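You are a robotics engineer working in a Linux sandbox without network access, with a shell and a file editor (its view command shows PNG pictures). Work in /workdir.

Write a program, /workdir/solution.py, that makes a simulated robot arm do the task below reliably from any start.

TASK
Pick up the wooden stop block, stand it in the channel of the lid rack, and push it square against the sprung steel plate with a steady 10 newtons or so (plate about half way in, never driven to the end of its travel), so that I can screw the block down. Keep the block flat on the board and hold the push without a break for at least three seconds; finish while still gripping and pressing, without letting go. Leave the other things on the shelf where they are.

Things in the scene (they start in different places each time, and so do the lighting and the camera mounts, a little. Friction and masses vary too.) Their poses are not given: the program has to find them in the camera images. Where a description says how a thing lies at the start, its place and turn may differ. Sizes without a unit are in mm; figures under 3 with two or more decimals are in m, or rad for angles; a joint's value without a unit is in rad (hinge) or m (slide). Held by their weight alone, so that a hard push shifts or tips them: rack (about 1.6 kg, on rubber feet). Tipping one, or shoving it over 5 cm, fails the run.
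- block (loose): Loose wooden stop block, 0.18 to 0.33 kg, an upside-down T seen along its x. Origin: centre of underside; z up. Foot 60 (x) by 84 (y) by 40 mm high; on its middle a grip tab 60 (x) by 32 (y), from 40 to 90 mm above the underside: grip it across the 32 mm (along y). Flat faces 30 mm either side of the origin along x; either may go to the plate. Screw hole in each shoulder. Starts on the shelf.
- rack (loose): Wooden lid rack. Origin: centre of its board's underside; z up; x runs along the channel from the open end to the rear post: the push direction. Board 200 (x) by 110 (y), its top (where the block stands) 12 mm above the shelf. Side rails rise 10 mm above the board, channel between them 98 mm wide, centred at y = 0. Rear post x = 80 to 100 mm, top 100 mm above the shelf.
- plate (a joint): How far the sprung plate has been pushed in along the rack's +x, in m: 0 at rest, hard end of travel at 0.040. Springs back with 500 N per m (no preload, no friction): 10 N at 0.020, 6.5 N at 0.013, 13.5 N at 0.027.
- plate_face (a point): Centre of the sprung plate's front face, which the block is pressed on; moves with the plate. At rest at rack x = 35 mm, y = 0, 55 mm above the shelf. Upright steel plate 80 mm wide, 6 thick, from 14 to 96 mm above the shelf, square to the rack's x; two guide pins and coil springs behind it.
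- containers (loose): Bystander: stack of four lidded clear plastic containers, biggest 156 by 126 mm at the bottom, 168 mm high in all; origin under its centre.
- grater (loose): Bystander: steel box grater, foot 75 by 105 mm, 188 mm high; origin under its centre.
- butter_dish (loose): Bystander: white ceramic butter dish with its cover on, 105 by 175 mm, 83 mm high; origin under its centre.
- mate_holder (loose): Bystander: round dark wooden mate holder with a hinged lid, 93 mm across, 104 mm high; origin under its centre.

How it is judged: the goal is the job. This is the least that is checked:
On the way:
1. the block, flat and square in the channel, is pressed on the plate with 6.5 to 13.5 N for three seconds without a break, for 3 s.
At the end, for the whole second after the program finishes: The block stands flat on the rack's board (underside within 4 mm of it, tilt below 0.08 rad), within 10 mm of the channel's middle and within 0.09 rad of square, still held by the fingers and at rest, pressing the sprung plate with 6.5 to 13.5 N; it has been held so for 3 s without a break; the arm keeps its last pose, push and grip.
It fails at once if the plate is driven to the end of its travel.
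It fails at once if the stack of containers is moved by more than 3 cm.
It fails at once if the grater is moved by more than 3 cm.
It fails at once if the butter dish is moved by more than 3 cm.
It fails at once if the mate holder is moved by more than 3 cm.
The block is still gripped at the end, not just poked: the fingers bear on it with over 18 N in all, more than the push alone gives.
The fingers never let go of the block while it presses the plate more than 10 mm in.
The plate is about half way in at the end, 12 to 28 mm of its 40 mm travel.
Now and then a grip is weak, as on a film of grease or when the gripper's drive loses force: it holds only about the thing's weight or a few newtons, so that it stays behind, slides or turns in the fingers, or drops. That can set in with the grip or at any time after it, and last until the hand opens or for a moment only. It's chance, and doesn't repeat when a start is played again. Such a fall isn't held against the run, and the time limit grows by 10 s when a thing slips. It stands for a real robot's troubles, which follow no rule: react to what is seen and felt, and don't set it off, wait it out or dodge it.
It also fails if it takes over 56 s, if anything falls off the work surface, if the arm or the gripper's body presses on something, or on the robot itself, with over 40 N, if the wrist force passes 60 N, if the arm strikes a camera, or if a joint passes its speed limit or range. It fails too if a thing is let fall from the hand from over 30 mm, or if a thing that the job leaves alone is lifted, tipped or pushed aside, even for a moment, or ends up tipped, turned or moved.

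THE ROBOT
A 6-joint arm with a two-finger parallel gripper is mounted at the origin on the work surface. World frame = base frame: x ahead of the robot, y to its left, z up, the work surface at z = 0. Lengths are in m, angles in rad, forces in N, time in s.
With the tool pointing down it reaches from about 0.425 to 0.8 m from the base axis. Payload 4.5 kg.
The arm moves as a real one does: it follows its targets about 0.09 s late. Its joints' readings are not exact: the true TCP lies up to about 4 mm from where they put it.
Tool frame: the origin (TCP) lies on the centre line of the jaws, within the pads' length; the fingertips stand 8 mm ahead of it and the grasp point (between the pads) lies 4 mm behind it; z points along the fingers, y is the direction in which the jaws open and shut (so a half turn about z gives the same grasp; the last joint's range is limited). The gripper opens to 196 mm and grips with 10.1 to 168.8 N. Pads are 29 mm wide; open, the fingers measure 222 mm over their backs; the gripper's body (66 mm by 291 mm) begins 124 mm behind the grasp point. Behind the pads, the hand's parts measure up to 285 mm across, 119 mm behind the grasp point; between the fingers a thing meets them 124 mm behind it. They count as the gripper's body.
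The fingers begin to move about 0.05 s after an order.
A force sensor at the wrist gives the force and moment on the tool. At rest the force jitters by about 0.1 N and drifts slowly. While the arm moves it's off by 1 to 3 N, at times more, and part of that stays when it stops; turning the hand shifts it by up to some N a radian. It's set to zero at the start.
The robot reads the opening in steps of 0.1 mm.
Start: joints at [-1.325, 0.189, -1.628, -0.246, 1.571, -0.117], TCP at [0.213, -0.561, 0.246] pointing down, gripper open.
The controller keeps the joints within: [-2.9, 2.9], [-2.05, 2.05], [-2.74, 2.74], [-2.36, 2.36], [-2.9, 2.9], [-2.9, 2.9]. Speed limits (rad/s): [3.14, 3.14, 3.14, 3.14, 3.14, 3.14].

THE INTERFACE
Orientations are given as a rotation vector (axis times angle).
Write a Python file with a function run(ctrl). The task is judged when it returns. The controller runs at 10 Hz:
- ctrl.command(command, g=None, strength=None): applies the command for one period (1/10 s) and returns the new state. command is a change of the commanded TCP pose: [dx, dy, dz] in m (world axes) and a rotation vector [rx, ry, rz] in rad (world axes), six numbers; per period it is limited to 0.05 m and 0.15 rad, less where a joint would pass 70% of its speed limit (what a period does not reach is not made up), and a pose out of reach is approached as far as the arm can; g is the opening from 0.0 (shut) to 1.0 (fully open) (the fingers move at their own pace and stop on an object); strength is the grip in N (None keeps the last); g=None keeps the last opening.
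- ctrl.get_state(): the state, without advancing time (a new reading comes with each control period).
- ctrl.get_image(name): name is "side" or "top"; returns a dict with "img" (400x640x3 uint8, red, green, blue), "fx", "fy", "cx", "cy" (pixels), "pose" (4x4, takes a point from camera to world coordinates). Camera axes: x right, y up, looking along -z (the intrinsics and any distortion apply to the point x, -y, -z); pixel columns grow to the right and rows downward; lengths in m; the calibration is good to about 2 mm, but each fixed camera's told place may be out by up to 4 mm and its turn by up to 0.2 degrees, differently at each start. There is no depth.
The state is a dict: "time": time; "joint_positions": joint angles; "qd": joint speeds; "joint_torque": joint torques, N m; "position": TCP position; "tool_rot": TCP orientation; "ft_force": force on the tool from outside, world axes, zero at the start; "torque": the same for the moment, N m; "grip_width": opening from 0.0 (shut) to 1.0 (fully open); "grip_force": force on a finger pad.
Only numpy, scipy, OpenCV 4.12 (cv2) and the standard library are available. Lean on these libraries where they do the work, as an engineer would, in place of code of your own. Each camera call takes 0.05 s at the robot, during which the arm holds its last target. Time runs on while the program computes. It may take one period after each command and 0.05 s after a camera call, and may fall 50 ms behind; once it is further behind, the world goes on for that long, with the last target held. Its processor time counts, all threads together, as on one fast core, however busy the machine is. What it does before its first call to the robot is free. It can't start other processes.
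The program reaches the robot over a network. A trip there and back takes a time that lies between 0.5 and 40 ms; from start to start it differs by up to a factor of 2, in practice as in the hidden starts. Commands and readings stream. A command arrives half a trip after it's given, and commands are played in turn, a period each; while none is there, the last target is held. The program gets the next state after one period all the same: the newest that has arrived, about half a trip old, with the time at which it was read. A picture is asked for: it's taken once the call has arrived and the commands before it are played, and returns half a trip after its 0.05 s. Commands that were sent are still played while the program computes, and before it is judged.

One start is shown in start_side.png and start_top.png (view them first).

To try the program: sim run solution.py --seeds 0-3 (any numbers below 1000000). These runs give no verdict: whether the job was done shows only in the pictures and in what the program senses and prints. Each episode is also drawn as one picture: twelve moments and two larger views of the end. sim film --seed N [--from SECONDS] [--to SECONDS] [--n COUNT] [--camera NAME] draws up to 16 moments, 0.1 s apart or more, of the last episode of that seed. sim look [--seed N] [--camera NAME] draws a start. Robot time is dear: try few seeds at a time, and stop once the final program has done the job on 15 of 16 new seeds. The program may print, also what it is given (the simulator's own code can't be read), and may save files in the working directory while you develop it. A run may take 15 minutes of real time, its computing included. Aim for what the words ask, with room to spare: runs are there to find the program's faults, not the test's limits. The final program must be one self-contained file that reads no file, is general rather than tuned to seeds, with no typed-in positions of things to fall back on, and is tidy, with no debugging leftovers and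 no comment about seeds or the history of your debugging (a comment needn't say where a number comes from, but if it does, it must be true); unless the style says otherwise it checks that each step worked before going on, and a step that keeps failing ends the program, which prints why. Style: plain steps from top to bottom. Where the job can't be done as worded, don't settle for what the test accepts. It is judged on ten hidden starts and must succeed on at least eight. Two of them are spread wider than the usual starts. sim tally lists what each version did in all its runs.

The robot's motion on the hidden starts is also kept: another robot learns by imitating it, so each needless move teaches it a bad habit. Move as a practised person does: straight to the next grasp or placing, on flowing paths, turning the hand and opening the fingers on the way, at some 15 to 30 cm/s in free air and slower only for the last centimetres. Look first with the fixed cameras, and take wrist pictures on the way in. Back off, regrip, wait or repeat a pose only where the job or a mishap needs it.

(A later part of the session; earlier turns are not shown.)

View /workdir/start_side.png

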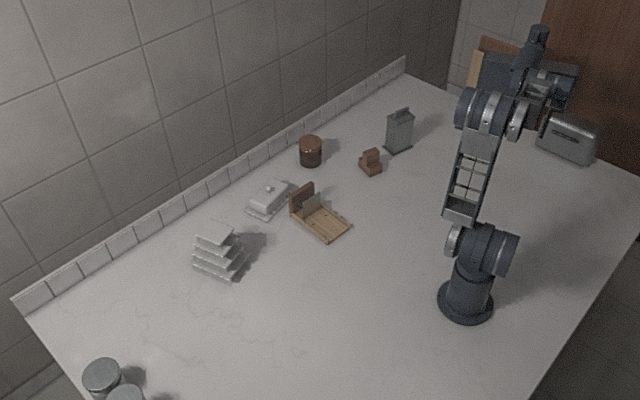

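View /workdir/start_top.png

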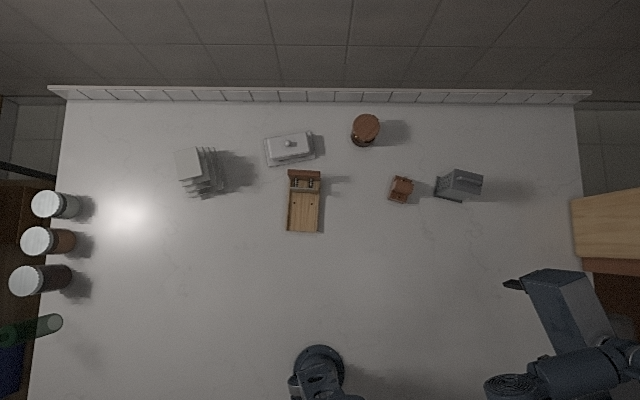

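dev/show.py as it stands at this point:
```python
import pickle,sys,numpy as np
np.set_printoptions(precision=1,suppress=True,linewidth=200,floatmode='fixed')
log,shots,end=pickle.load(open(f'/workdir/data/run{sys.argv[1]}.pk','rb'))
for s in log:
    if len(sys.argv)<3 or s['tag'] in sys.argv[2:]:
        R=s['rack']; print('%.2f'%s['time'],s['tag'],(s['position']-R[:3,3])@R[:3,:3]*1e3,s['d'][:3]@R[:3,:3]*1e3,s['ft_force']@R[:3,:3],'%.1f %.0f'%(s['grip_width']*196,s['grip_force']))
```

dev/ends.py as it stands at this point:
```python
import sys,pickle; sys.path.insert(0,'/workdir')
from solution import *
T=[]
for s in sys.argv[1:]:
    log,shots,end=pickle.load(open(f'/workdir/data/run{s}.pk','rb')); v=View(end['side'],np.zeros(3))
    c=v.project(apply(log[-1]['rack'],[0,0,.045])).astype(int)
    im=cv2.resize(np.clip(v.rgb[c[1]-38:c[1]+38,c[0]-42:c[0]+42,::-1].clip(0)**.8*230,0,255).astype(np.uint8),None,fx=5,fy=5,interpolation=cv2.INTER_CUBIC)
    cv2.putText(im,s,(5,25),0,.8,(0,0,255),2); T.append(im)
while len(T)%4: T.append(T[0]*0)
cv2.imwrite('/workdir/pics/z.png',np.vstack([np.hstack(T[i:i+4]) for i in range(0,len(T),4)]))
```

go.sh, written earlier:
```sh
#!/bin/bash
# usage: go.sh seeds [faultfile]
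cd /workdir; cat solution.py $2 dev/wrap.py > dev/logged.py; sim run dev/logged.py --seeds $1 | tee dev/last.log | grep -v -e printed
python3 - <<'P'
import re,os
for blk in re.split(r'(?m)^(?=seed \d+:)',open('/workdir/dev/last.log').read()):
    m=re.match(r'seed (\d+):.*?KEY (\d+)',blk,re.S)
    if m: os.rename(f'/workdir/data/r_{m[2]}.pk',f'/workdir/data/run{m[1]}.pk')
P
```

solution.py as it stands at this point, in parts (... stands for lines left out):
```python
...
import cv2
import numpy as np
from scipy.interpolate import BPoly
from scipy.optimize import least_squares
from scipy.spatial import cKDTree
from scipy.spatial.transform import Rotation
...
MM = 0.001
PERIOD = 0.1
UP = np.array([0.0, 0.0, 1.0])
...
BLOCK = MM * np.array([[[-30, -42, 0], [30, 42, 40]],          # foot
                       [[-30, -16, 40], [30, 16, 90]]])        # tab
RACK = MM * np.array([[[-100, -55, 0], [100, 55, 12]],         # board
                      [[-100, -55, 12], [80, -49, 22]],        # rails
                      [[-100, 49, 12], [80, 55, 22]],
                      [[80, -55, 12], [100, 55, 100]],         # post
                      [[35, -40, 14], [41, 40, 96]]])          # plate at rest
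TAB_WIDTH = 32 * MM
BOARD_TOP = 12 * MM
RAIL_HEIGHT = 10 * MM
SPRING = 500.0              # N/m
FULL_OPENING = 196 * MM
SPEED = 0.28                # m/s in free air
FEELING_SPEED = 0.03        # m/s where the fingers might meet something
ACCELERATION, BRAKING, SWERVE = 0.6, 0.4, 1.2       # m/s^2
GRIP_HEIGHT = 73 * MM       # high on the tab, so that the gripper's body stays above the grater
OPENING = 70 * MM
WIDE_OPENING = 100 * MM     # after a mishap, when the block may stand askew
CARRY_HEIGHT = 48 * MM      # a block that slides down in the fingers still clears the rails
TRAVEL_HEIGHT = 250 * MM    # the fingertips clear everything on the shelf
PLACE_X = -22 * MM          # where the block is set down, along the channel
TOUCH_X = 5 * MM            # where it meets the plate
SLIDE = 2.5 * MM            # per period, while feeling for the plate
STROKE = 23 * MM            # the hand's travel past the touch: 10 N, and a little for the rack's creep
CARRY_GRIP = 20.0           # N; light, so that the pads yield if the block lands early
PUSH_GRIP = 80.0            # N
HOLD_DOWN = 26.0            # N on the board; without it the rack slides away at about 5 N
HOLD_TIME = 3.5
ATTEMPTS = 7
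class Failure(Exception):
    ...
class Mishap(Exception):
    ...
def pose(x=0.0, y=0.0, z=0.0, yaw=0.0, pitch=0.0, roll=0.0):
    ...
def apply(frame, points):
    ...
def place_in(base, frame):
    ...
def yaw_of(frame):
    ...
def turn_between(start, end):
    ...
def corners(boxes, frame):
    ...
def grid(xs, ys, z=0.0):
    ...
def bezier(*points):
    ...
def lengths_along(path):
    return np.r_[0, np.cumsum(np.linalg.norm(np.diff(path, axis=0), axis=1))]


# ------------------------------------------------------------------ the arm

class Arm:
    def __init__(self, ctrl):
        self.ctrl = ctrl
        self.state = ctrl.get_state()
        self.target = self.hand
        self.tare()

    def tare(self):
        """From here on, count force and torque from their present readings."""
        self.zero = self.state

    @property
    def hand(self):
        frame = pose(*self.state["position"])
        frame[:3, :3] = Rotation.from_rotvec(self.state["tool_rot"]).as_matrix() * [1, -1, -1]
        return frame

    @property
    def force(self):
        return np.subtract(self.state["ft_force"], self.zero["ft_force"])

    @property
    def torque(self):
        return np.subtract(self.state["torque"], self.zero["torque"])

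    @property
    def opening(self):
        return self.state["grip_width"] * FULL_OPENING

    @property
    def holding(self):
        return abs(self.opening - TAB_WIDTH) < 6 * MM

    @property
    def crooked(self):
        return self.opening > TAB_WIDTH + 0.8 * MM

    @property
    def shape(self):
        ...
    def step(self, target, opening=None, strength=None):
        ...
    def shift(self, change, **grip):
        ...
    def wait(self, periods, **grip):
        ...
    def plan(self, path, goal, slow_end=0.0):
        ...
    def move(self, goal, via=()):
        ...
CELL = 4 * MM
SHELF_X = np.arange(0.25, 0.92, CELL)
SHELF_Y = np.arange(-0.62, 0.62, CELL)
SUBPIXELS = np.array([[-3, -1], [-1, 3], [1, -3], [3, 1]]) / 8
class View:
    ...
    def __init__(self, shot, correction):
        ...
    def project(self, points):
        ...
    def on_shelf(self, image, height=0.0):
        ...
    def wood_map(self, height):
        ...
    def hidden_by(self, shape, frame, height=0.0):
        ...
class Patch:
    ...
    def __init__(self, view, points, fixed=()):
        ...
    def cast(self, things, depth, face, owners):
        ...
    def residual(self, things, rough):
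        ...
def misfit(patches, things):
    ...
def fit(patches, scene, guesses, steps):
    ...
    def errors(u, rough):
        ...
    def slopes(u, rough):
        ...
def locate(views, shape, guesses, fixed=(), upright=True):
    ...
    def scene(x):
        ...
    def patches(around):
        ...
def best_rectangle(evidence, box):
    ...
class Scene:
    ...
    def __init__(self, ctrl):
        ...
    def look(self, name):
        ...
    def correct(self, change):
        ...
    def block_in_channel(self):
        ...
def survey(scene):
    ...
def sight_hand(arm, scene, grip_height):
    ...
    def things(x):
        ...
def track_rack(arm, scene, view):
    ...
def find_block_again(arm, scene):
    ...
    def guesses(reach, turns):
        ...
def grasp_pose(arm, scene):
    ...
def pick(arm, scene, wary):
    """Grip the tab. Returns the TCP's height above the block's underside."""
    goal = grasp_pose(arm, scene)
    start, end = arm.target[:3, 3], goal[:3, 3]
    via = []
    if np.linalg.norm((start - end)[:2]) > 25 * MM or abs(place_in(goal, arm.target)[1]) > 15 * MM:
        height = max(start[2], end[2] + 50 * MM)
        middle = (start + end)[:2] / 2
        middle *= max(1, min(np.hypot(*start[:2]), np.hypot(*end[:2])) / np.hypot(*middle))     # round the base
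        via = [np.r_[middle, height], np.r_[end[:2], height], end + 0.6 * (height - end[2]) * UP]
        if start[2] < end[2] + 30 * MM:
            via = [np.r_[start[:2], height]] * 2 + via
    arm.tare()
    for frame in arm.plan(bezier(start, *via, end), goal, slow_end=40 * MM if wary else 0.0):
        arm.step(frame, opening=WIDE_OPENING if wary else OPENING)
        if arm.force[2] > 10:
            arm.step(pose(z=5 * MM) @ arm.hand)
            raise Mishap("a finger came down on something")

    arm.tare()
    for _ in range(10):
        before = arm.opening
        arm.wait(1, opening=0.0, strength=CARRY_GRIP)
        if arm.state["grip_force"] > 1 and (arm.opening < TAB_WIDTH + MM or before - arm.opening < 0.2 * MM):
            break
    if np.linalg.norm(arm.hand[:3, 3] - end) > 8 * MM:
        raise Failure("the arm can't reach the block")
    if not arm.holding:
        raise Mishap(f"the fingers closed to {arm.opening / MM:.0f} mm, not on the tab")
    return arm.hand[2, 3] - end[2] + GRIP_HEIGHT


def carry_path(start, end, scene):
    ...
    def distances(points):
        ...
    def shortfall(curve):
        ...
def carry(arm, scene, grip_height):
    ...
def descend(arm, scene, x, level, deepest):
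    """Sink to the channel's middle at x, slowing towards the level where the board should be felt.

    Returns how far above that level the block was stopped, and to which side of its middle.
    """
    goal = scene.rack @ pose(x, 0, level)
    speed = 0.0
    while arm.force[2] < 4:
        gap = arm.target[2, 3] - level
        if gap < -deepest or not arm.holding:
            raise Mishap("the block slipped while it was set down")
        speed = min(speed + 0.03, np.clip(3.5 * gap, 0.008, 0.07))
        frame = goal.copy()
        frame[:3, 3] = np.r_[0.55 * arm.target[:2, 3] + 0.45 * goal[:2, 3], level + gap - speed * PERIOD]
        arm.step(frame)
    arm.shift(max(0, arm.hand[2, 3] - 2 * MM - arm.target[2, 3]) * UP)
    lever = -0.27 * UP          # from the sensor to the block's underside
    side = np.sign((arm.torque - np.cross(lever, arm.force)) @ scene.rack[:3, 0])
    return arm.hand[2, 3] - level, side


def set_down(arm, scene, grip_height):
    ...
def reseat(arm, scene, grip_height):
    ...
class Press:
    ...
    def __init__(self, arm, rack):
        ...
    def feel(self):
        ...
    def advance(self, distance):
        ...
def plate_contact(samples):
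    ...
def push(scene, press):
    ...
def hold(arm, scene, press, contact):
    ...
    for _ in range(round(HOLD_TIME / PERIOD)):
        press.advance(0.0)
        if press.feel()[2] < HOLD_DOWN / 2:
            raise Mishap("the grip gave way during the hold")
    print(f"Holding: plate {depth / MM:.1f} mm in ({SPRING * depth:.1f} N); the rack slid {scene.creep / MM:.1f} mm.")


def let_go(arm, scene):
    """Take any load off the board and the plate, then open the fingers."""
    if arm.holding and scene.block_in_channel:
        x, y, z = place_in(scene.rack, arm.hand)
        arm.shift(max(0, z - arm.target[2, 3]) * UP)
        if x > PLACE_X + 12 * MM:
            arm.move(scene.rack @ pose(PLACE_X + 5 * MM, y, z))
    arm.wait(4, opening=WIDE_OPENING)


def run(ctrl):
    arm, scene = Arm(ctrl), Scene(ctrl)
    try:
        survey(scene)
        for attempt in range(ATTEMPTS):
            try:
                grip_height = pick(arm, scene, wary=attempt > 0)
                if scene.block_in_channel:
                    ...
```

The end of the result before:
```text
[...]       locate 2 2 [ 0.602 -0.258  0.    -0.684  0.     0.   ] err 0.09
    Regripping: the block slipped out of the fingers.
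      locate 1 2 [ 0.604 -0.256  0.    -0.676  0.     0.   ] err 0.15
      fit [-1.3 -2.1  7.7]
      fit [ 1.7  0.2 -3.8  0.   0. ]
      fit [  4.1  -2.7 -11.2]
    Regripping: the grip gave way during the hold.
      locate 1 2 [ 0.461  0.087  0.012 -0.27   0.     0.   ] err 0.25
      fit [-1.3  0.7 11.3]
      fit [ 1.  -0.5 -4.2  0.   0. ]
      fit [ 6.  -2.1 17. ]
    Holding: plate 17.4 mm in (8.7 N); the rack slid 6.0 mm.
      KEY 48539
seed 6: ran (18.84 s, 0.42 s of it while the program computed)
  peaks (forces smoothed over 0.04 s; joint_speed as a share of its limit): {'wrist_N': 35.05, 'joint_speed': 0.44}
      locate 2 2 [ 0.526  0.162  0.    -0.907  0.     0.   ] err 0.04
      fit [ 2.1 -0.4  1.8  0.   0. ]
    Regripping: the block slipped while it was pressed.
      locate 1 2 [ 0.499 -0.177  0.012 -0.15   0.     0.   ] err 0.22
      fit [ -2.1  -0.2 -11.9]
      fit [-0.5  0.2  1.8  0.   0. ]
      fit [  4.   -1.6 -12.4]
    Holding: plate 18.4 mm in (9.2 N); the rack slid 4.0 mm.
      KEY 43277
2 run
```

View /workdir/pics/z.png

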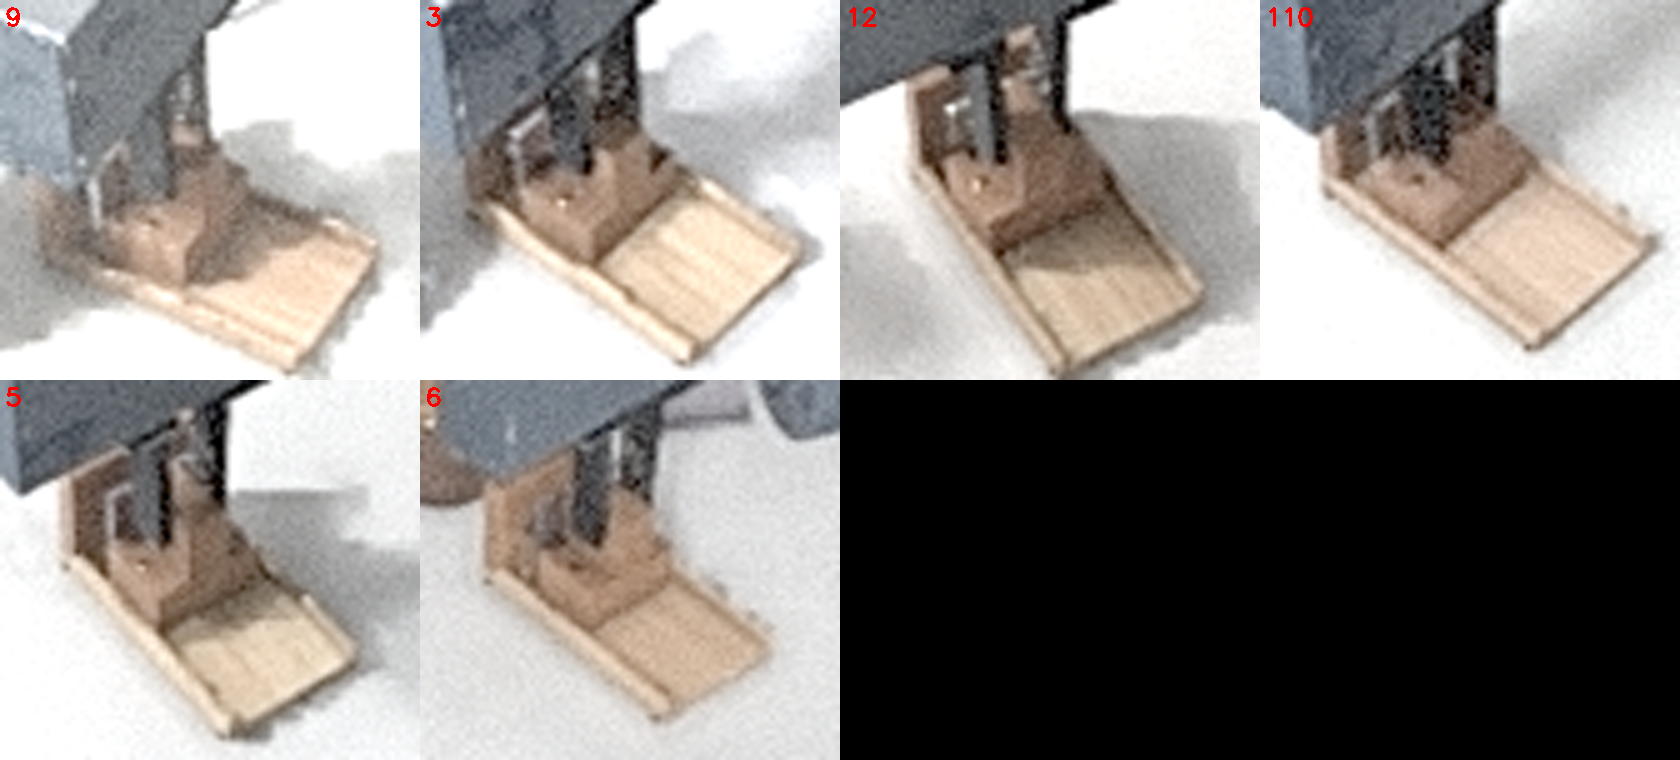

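```bash
cd /workdir; cat dev/f_drop.py > dev/f_drop9.py; cat >> dev/f_drop9.py <<'E'
_F=FAULT
def FAULT(tag,n,L,d,g,st):
    a=L['arm']; s=a.state
    if s['time']>6.9: print('%.2f'%s['time'],tag,(place_in(L['scene'].rack,a.hand)*1e3).round(1),(d[:3]*1e3).round(1),d[3:].round(3),s['ft_force'].round(1),round(a.opening*1e3,1),round(s['grip_force']))
    return _F(tag,n,L,d,g,st)
E
dev/go.sh 9 dev/f_drop9.py; python3 dev/show.py 12 reseat push let_go | awk '$1>13' | head -75
```

```text
seed 9: stopped at 8.47 s: the force at the wrist passed 60 N (8.47 s, 0.56 s of it while the program computed)
  peaks (forces smoothed over 0.04 s; joint_speed as a share of its limit): {'wrist_N': 60.17, 'joint_speed': 0.39}
      locate 1 5 [0.543 0.284 0.    0.28  0.    0.   ] err 0.11
      locate 1 5 [0.529 0.295 0.    0.302 0.    0.   ] err 0.11
      locate 2 2 [ 0.459 -0.216  0.     1.052  0.     0.   ] err 0.06
    6.93 carry [-29.4 -17.5 122.8] [0.7 5.9 0. ] [0. 0. 0.] [ 0.1  1.5 -2.8] 32.0 20
    7.03 carry [-25.5  -8.3 122.8] [0.2 2.  0. ] [0. 0. 0.] [-0.7  1.4 -3.8] 32.0 20
    7.13 carry [-23.1  -2.8 122.7] [0. 0. 0.] [-0. -0. -0.] [-0.2  1.7 -3.9] 32.0 20
      DROP at 0.0028014024514861485
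      fit [-1.3 10.2 -8.6  0.   0. ]
    7.23 set_down [-20.5   9.4 122.8] [ 4.3 -3.5 -3. ] [0. 0. 0.] [-0.6  0.9 -1.3] 33.3 0
    7.47 set_down [-19.9   9.3 122.7] [ 2.4 -1.9 -6. ] [0. 0. 0.] [-1.8  1.6  0.2] 34.5 0
    Regripping: the block slipped while it was set down.
    7.57 let_go [-17.5   5.9 119.5] [0. 0. 0.] [0. 0. 0.] [-1.2  0.5 -0.4] 17.3 0
    7.67 let_go [-14.6   3.3 115.9] [0. 0. 0.] [0. 0. 0.] [-1.9 -4.2 15.7] 5.9 8
    7.77 let_go [-12.6   0.2 116.6] [0. 0. 0.] [0. 0. 0.] [  1.3 -11.9  26.7] 22.9 14
    7.87 let_go [-10.4  -0.7 118.7] [0. 0. 0.] [0. 0. 0.] [ -1.8 -14.6  40.6] 44.4 21
      locate 1 2 [0.522 0.286 0.012 0.318 0.    0.   ] err 0.44
      fit [ 1.1 -1.5 -6.3]
    7.97 pick [-9.600e+00 -1.000e-01  1.212e+02] [ 0.1 -0.2 -2. ] [0. 0. 0.] [ 0.2 -8.  39.4] 66.4 17
    8.27 pick [ -9.3   3.4 121.6] [ 0.2 -0.3 -2.7] [0. 0. 0.] [-0.5 -0.3 37.3] 99.9 18
    8.37 pick [ -8.4   4.  121.2] [ 0.2 -0.3 -2.7] [0. 0. 0.] [-5.6 -1.1 49.3] 100.0 24
seed 9 drawn, picture: /workdir/pics/film_94_9.png
1 run
13.12 reseat [-29.6   0.7  85.5] [ 0.0 -1.2  0.0] [-0.3  0.5 -2.6] 32.6 19
13.22 reseat [-30.0  -0.2  84.8] [-0.0  0.0 -0.8] [-0.8 -0.6 -3.4] 32.6 19
13.32 reseat [-29.7  -0.1  84.9] [ 0.0  0.0 -0.8] [-0.5  0.4 -2.9] 32.6 19
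13.42 reseat [-29.3  -0.0  84.6] [ 0.0  0.0 -0.8] [-1.4 -0.8  1.2] 32.6 19
13.52 reseat [-28.8   0.3  84.3] [ 0.0  0.0 -0.8] [-1.3 -2.1  5.1] 32.6 19
13.62 reseat [-28.6   0.2  83.7] [0.0 0.0 0.5] [-0.8 -2.8  6.6] 32.3 19
13.72 push [-28.7   0.2  83.7] [ 0.0  0.0 -0.6] [-0.3  0.5  2.2] 31.8 78
13.82 push [-28.3   0.3  83.5] [ 1.5  0.0 -0.6] [-4.0 -3.8 15.8] 31.8 78
13.92 push [-27.0   0.7  83.3] [ 2.5  0.0 -0.4] [-6.0 -3.4 20.9] 31.8 78
14.02 push [-24.7   1.2  83.2] [ 2.5  0.0 -0.2] [-5.8 -2.2 21.0] 31.8 78
14.12 push [-22.2   1.6  83.2] [ 2.5  0.0 -0.2] [-5.8 -1.4 21.4] 31.8 78
14.22 push [-19.7   1.8  83.2] [ 2.5  0.0 -0.2] [-5.8 -1.1 21.7] 31.8 78
14.32 push [-17.1   2.0  83.2] [ 2.5  0.0 -0.2] [-7.0 -1.4 22.7] 31.8 78
14.42 push [-14.5   2.1  83.1] [ 2.5  0.0 -0.1] [-6.4 -1.4 22.7] 31.8 78
14.52 push [-12.0   2.2  83.1] [ 2.5  0.0 -0.1] [-6.7 -1.1 23.0] 31.8 78
14.62 push [-9.4  2.3 83.1] [ 2.5  0.0 -0.1] [-6.4 -0.7 22.9] 31.8 78
14.72 push [-6.8  2.4 83.1] [ 2.5  0.0 -0.1] [-6.4 -0.4 22.2] 31.8 78
14.82 push [-4.2  2.4 83.1] [ 2.5  0.0 -0.1] [-6.1 -1.0 23.2] 31.8 78
14.92 push [-1.6  2.5 83.0] [ 2.5  0.0 -0.1] [-7.0 -1.3 23.7] 31.8 78
15.02 push [ 1.0  2.6 83.0] [ 2.5  0.0 -0.1] [-6.4 -1.3 23.4] 31.8 78
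15.12 push [ 3.5  2.7 83.0] [ 2.5  0.0 -0.1] [-7.0 -0.9 24.0] 31.8 78
15.22 push [ 6.0  2.7 83.0] [ 2.5  0.0 -0.1] [-6.9 -0.8 24.3] 31.8 78
15.32 push [ 8.5  2.8 83.0] [ 2.5  0.0 -0.1] [-7.3 -1.2 25.5] 31.8 78
15.42 push [11.0  2.9 83.0] [ 2.5  0.0 -0.0] [-8.9 -1.1 26.6] 31.8 78
15.52 push [13.2  2.8 82.8] [2.5 0.0 0.0] [-10.2  -1.8  27.2] 31.8 78
15.62 push [15.5  2.9 82.8] [2.5 0.0 0.1] [-11.8  -1.9  28.4] 31.8 78
15.72 push [19.1  3.0 82.7] [13.0  0.0  0.1] [-17.6  -4.4  31.8] 31.8 78
15.82 let_go [27.8  3.2 82.8] [0.0 0.0 3.4] [-10.8   1.8  17.8] 31.8 78
15.92 let_go [28.8  1.8 83.1] [-2.4  0.2  0.0] [-6.0  2.8  6.7] 31.8 78
16.02 let_go [26.7  1.2 83.2] [-7.2  0.5  0.0] [-2.5  1.9  6.0] 31.8 78
16.12 let_go [20.3  0.9 83.3] [-11.8   0.8  -0.0] [0.6 0.2 5.6] 31.8 78
16.22 let_go [ 9.9  1.0 83.4] [-11.2   0.7   0.0] [ 2.4 -0.3  5.4] 31.8 79
16.32 let_go [-1.2  1.6 83.4] [-8.0  0.5  0.0] [ 1.1 -0.3  5.4] 31.8 79
16.42 let_go [-9.6  2.2 83.4] [-4.8  0.3  0.0] [ 1.0 -0.2  4.4] 31.8 79
16.52 let_go [-14.6   2.5  83.4] [-1.6  0.1  0.0] [ 0.6 -0.3  4.2] 31.8 79
16.62 let_go [-16.7   2.6  83.3] [0.0 0.0 0.0] [-0.3  0.2  0.0] 33.4 0
16.72 let_go [-17.4   2.3  82.8] [0.0 0.0 0.0] [-0.2 -0.1  0.3] 50.6 0
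16.82 let_go [-17.4   2.3  82.8] [0.0 0.0 0.0] [-0.2 -0.2  0.5] 72.1 0
16.92 let_go [-17.3   2.3  82.8] [0.0 0.0 0.0] [-0.2 -0.1  0.4] 93.3 0
17.99 reseat [-21.0   0.7  86.0] [-0.0 -1.1  0.0] [-0.5  1.6  2.5] 31.8 20
18.09 reseat [-20.9   0.1  86.0] [ 0.0  0.0 -0.8] [-1.9  1.9  6.5] 31.8 20
18.19 reseat [-20.8   0.0  86.0] [0.0 0.0 0.0] [-3.0  0.7  7.4] 31.8 20
18.29 push [-20.8  -0.0  86.0] [ 0.0  0.0 -0.6] [-3.3 -0.2  8.4] 31.7 80
18.39 push [-20.3   0.2  86.0] [ 1.5  0.0 -0.6] [-5.2 -1.5 18.0] 31.7 80
18.49 push [-18.6   0.5  85.9] [ 2.5  0.0 -0.3] [-6.7 -0.9 22.5] 31.7 80
18.59 push [-16.1   0.7  85.9] [ 2.5  0.0 -0.1] [-6.4 -0.9 24.1] 31.7 80
18.69 push [-13.5   0.8  85.9] [ 2.5  0.0 -0.1] [-5.9 -0.8 24.5] 31.7 80
18.79 push [-10.9   0.9  85.9] [ 2.5  0.0 -0.1] [-5.8 -0.3 23.2] 31.7 80
18.89 push [-8.4  0.7 85.7] [ 2.5  0.0 -0.1] [-0.7  1.8  5.8] 31.7 60
18.99 push [-7.3 -0.4 83.7] [ 2.5  0.0 -0.6] [-0.9  1.0  1.6] 31.8 20
19.09 let_go [-5.3 -0.6 83.2] [0.0 0.0 1.9] [-0.0  0.3 -0.2] 31.7 80
19.19 let_go [-5.5 -1.1 83.2] [-1.9 -0.1  0.0] [-0.7  0.1 -2.7] 31.7 80
19.29 let_go [-6.9 -1.1 83.8] [-5.2 -0.2  0.0] [ 1.2  0.3 -2.7] 31.7 80
19.39 let_go [-11.7  -1.4  83.6] [-3.8 -0.1  0.0] [ 0.0 -0.4 -2.6] 31.7 80
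19.49 let_go [-15.3  -1.3  83.9] [-1.3 -0.0  0.0] [-1.0 -0.0 -3.0] 31.7 80
19.59 let_go [-16.7  -1.1  84.2] [0.0 0.0 0.0] [-0.9 -0.1 -0.5] 33.3 0
19.69 let_go [-16.5  -0.7  84.7] [0.0 0.0 0.0] [-0.1 -0.0 -0.0] 50.3 0
19.79 let_go [-16.5  -0.7  84.8] [0.0 0.0 0.0] [-0.2 -0.1 -0.1] 71.8 0
19.89 let_go [-16.5  -0.7  84.7] [0.0 0.0 0.0] [-0.0 -0.0 -0.2] 93.1 0
20.95 reseat [-20.2   0.5  85.8] [ 0.0 -0.9  0.0] [ 0.8  0.8 -0.6] 31.8 20
21.05 reseat [-20.4   0.2  85.8] [-0.0  0.0 -0.8] [0.1 1.3 3.2] 31.8 20
21.15 reseat [-20.2   0.2  85.8] [ 0.0  0.0 -0.8] [-3.0 -0.8  7.7] 31.8 20
21.25 reseat [-19.8   0.4  85.8] [0.0 0.0 0.4] [-2.7 -1.9 10.4] 31.8 20
21.35 push [-19.8   0.4  85.8] [ 0.0  0.0 -0.6] [-2.7 -1.7 10.4] 31.7 80
21.45 push [-19.4   0.6  85.7] [ 1.5  0.0 -0.6] [-5.3 -1.6 19.6] 31.7 80
21.55 push [-17.7   1.0  85.7] [ 2.5  0.0 -0.3] [-6.5 -1.8 23.6] 31.7 80
21.65 push [-15.3   1.3  85.7] [ 2.5  0.0 -0.1] [-6.7 -1.5 25.4] 31.7 80
21.75 push [-12.7   1.4  85.7] [ 2.5  0.0 -0.0] [-6.7 -1.1 24.6] 31.7 80
21.85 push [-10.1   1.5  85.7] [ 2.5  0.0 -0.1] [-6.6 -0.6 24.0] 31.7 80
21.95 push [-7.6  1.6 85.7] [ 2.5  0.0 -0.1] [-6.2 -0.1 24.7] 31.7 80
22.05 push [-5.0  1.7 85.7] [ 2.5  0.0 -0.1] [-6.4 -0.3 24.7] 31.7 80
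22.15 push [-2.5  1.7 85.7] [ 2.5  0.0 -0.1] [-6.7 -0.4 25.5] 31.7 80
22.25 push [ 0.1  1.8 85.7] [ 2.5  0.0 -0.0] [-6.9 -0.4 25.7] 31.7 80
22.35 push [ 2.6  1.8 85.7] [ 2.5  0.0 -0.0] [-7.2 -0.6 26.1] 31.7 80
22.45 push [ 5.2  1.8 85.7] [ 2.5  0.0 -0.0] [-6.7 -0.4 26.1] 31.7 80
```

```bash
cd /workdir; python3 - <<'E'
s=open('solution.py').read()
def rep(a,b):
    global s
    assert s.count(a)==1,a
    s=s.replace(a,b)
rep('''    @property
    def holding(self):
        return abs(self.opening - TAB_WIDTH) < 6 * MM
''','''    @property
    def holding(self):
        return abs(self.opening - TAB_WIDTH) < 6 * MM

    @property
    def squeezing(self):
        return self.state["grip_force"] > 0.3
''')
rep('if arm.state["grip_force"] > 1 and (','if arm.squeezing and (')
rep("if gap < -deepest or not arm.holding:","if gap < -deepest or not (arm.holding and arm.squeezing):")
a=s.index("def let_go("); b=s.index("def run(")
s=s[:a]+'''def let_go(arm, scene):
    """Take any load off the board and the plate, then open the fingers; an empty hand rises clear."""
    x, y, z = place_in(scene.rack, arm.hand)
    if arm.holding and scene.block_in_channel:
        arm.shift(max(0, z - arm.target[2, 3]) * UP)
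        if x > PLACE_X + 12 * MM:
            arm.move(scene.rack @ pose(PLACE_X + 5 * MM, y, z))
    rise = 0.0 if arm.holding and arm.squeezing else max(0, z + 12 * MM - arm.target[2, 3])
    for share in (0.5, 0.35, 0.15, 0.0):
        arm.shift(share * rise * UP, opening=WIDE_OPENING)


'''+s[b:]
open('solution.py','w').write(s)
E
dev/go.sh 9,103,1 dev/f_drop.py | grep -v -e 'locate 1 5' -e drawn; dev/go.sh 2,15 dev/f_turn.py | grep -v -e 'locate 1 5' -e drawn; python3 dev/ends.py 9 103 1 2 15
```

View /workdir/pics/z.png

```text
seed 9: ran (20.16 s, 0.63 s of it while the program computed)
  peaks (forces smoothed over 0.04 s; joint_speed as a share of its limit): {'wrist_N': 36.71, 'joint_speed': 0.39}
      locate 2 2 [ 0.459 -0.216  0.     1.052  0.     0.   ] err 0.06
      DROP at 0.002793324011385212
      fit [-1.7 10.4 -8.7  0.   0. ]
    Regripping: the block slipped while it was set down.
      locate 1 2 [0.527 0.268 0.012 0.559 0.    0.   ] err 0.17
      fit [ 0.3 -3.3 -5.2]
    Regripping: the block was not standing flat in the channel.
      locate 1 2 [0.516 0.274 0.012 0.272 0.    0.   ] err 0.28
      fit [ 0.2 -2.9 -9.4]
      fit [ 2.5 -3.3 -1.1  0.   0. ]
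      fit [ 4.2 -2.9  8.5]
    Holding: plate 18.1 mm in (9.0 N); the rack slid 4.2 mm.
      KEY 81710
seed 103: ran (15.95 s, 0.44 s of it while the program computed)
  peaks (forces smoothed over 0.04 s; joint_speed as a share of its limit): {'wrist_N': 34.81, 'joint_speed': 0.31}
      locate 2 2 [ 0.39  -0.165  0.    -0.912  0.     0.   ] err 0.06
      DROP at 0.0017335771805456202
      fit [-1.4  6.9  3.5  0.   0. ]
    Regripping: the block slipped while it was set down.
      locate 1 2 [0.484 0.114 0.012 0.38  0.    0.   ] err 0.15
      fit [ 0.6 -0.4 -4.5]
      fit [ 3.7 -3.2 -1.   0.   0. ]
      fit [ 3.9 -1.6 -9.4]
    Holding: plate 18.5 mm in (9.3 N); the rack slid 3.9 mm.
      KEY 10517
seed 1: ran (20.63 s, 0.6 s of it while the program computed)
  peaks (forces smoothed over 0.04 s; joint_speed as a share of its limit): {'wrist_N': 36.8, 'joint_speed': 0.25}
      locate 2 2 [ 0.636 -0.118  0.     0.709  0.     0.   ] err 0.05
    Regripping: the block slipped out of the fingers.
      locate 1 2 [ 0.628 -0.112  0.     0.716  0.     0.   ] err 0.12
      fit [-0.3 -1.6  5. ]
      DROP at 0.0025851000825806714
      fit [-11.3  15.1  -3.1   0.    0. ]
    Regripping: the block slipped while it was set down.
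      locate 1 2 [0.531 0.204 0.012 0.554 0.    0.   ] err 0.17
      fit [ 1.3 -1.4  9.9]
      fit [  8.8 -11.4  -5.3   0.    0. ]
      fit [-1.  -3.4 12.3]
    Holding: plate 23.1 mm in (11.5 N); the rack slid -1.0 mm.
      KEY 47607
3 run
seed 2: ran (18.36 s, 0.42 s of it while the program computed)
  peaks (forces smoothed over 0.04 s; joint_speed as a share of its limit): {'wrist_N': 34.53, 'joint_speed': 0.22}
      locate 2 2 [0.465 0.283 0.    0.825 0.    0.   ] err 0.07
      fit [ 1.4  4.1 16.8  0.   0. ]
    The block met a rail; moving over.
    Regripping: the block has shifted in the fingers: it landed +10.6 mm from its level.
      locate 1 2 [ 0.577 -0.143  0.012 -0.331  0.     0.   ] err 0.31
      fit [-1.2  1.5  4.1]
      fit [ 6.4  1.2 -5.1  0.   0. ]
      fit [  2.8  -2.  -14.6]
    Holding: plate 19.6 mm in (9.8 N); the rack slid 2.8 mm.
      KEY 13261
seed 15: ran (17.9 s, 0.46 s of it while the program computed)
  peaks (forces smoothed over 0.04 s; joint_speed as a share of its limit): {'wrist_N': 35.68, 'joint_speed': 0.22}
      locate 2 2 [0.472 0.176 0.    0.425 0.    0.   ] err 0.05
      fit [-1.   2.2 22.4  0.   0. ]
    The block met a rail; moving over.
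    Regripping: the block has shifted in the fingers: it landed +10.1 mm from its level.
      locate 1 2 [ 0.456 -0.175  0.012 -0.383  0.     0.   ] err 0.25
      fit [ -0.3  -1.  -18.1]
      fit [-3.3 -5.6  0.4  0.   0. ]
      fit [  3.2  -2.5 -10.5]
    Holding: plate 19.2 mm in (9.6 N); the rack slid 3.2 mm.
      KEY 98120
2 run
```

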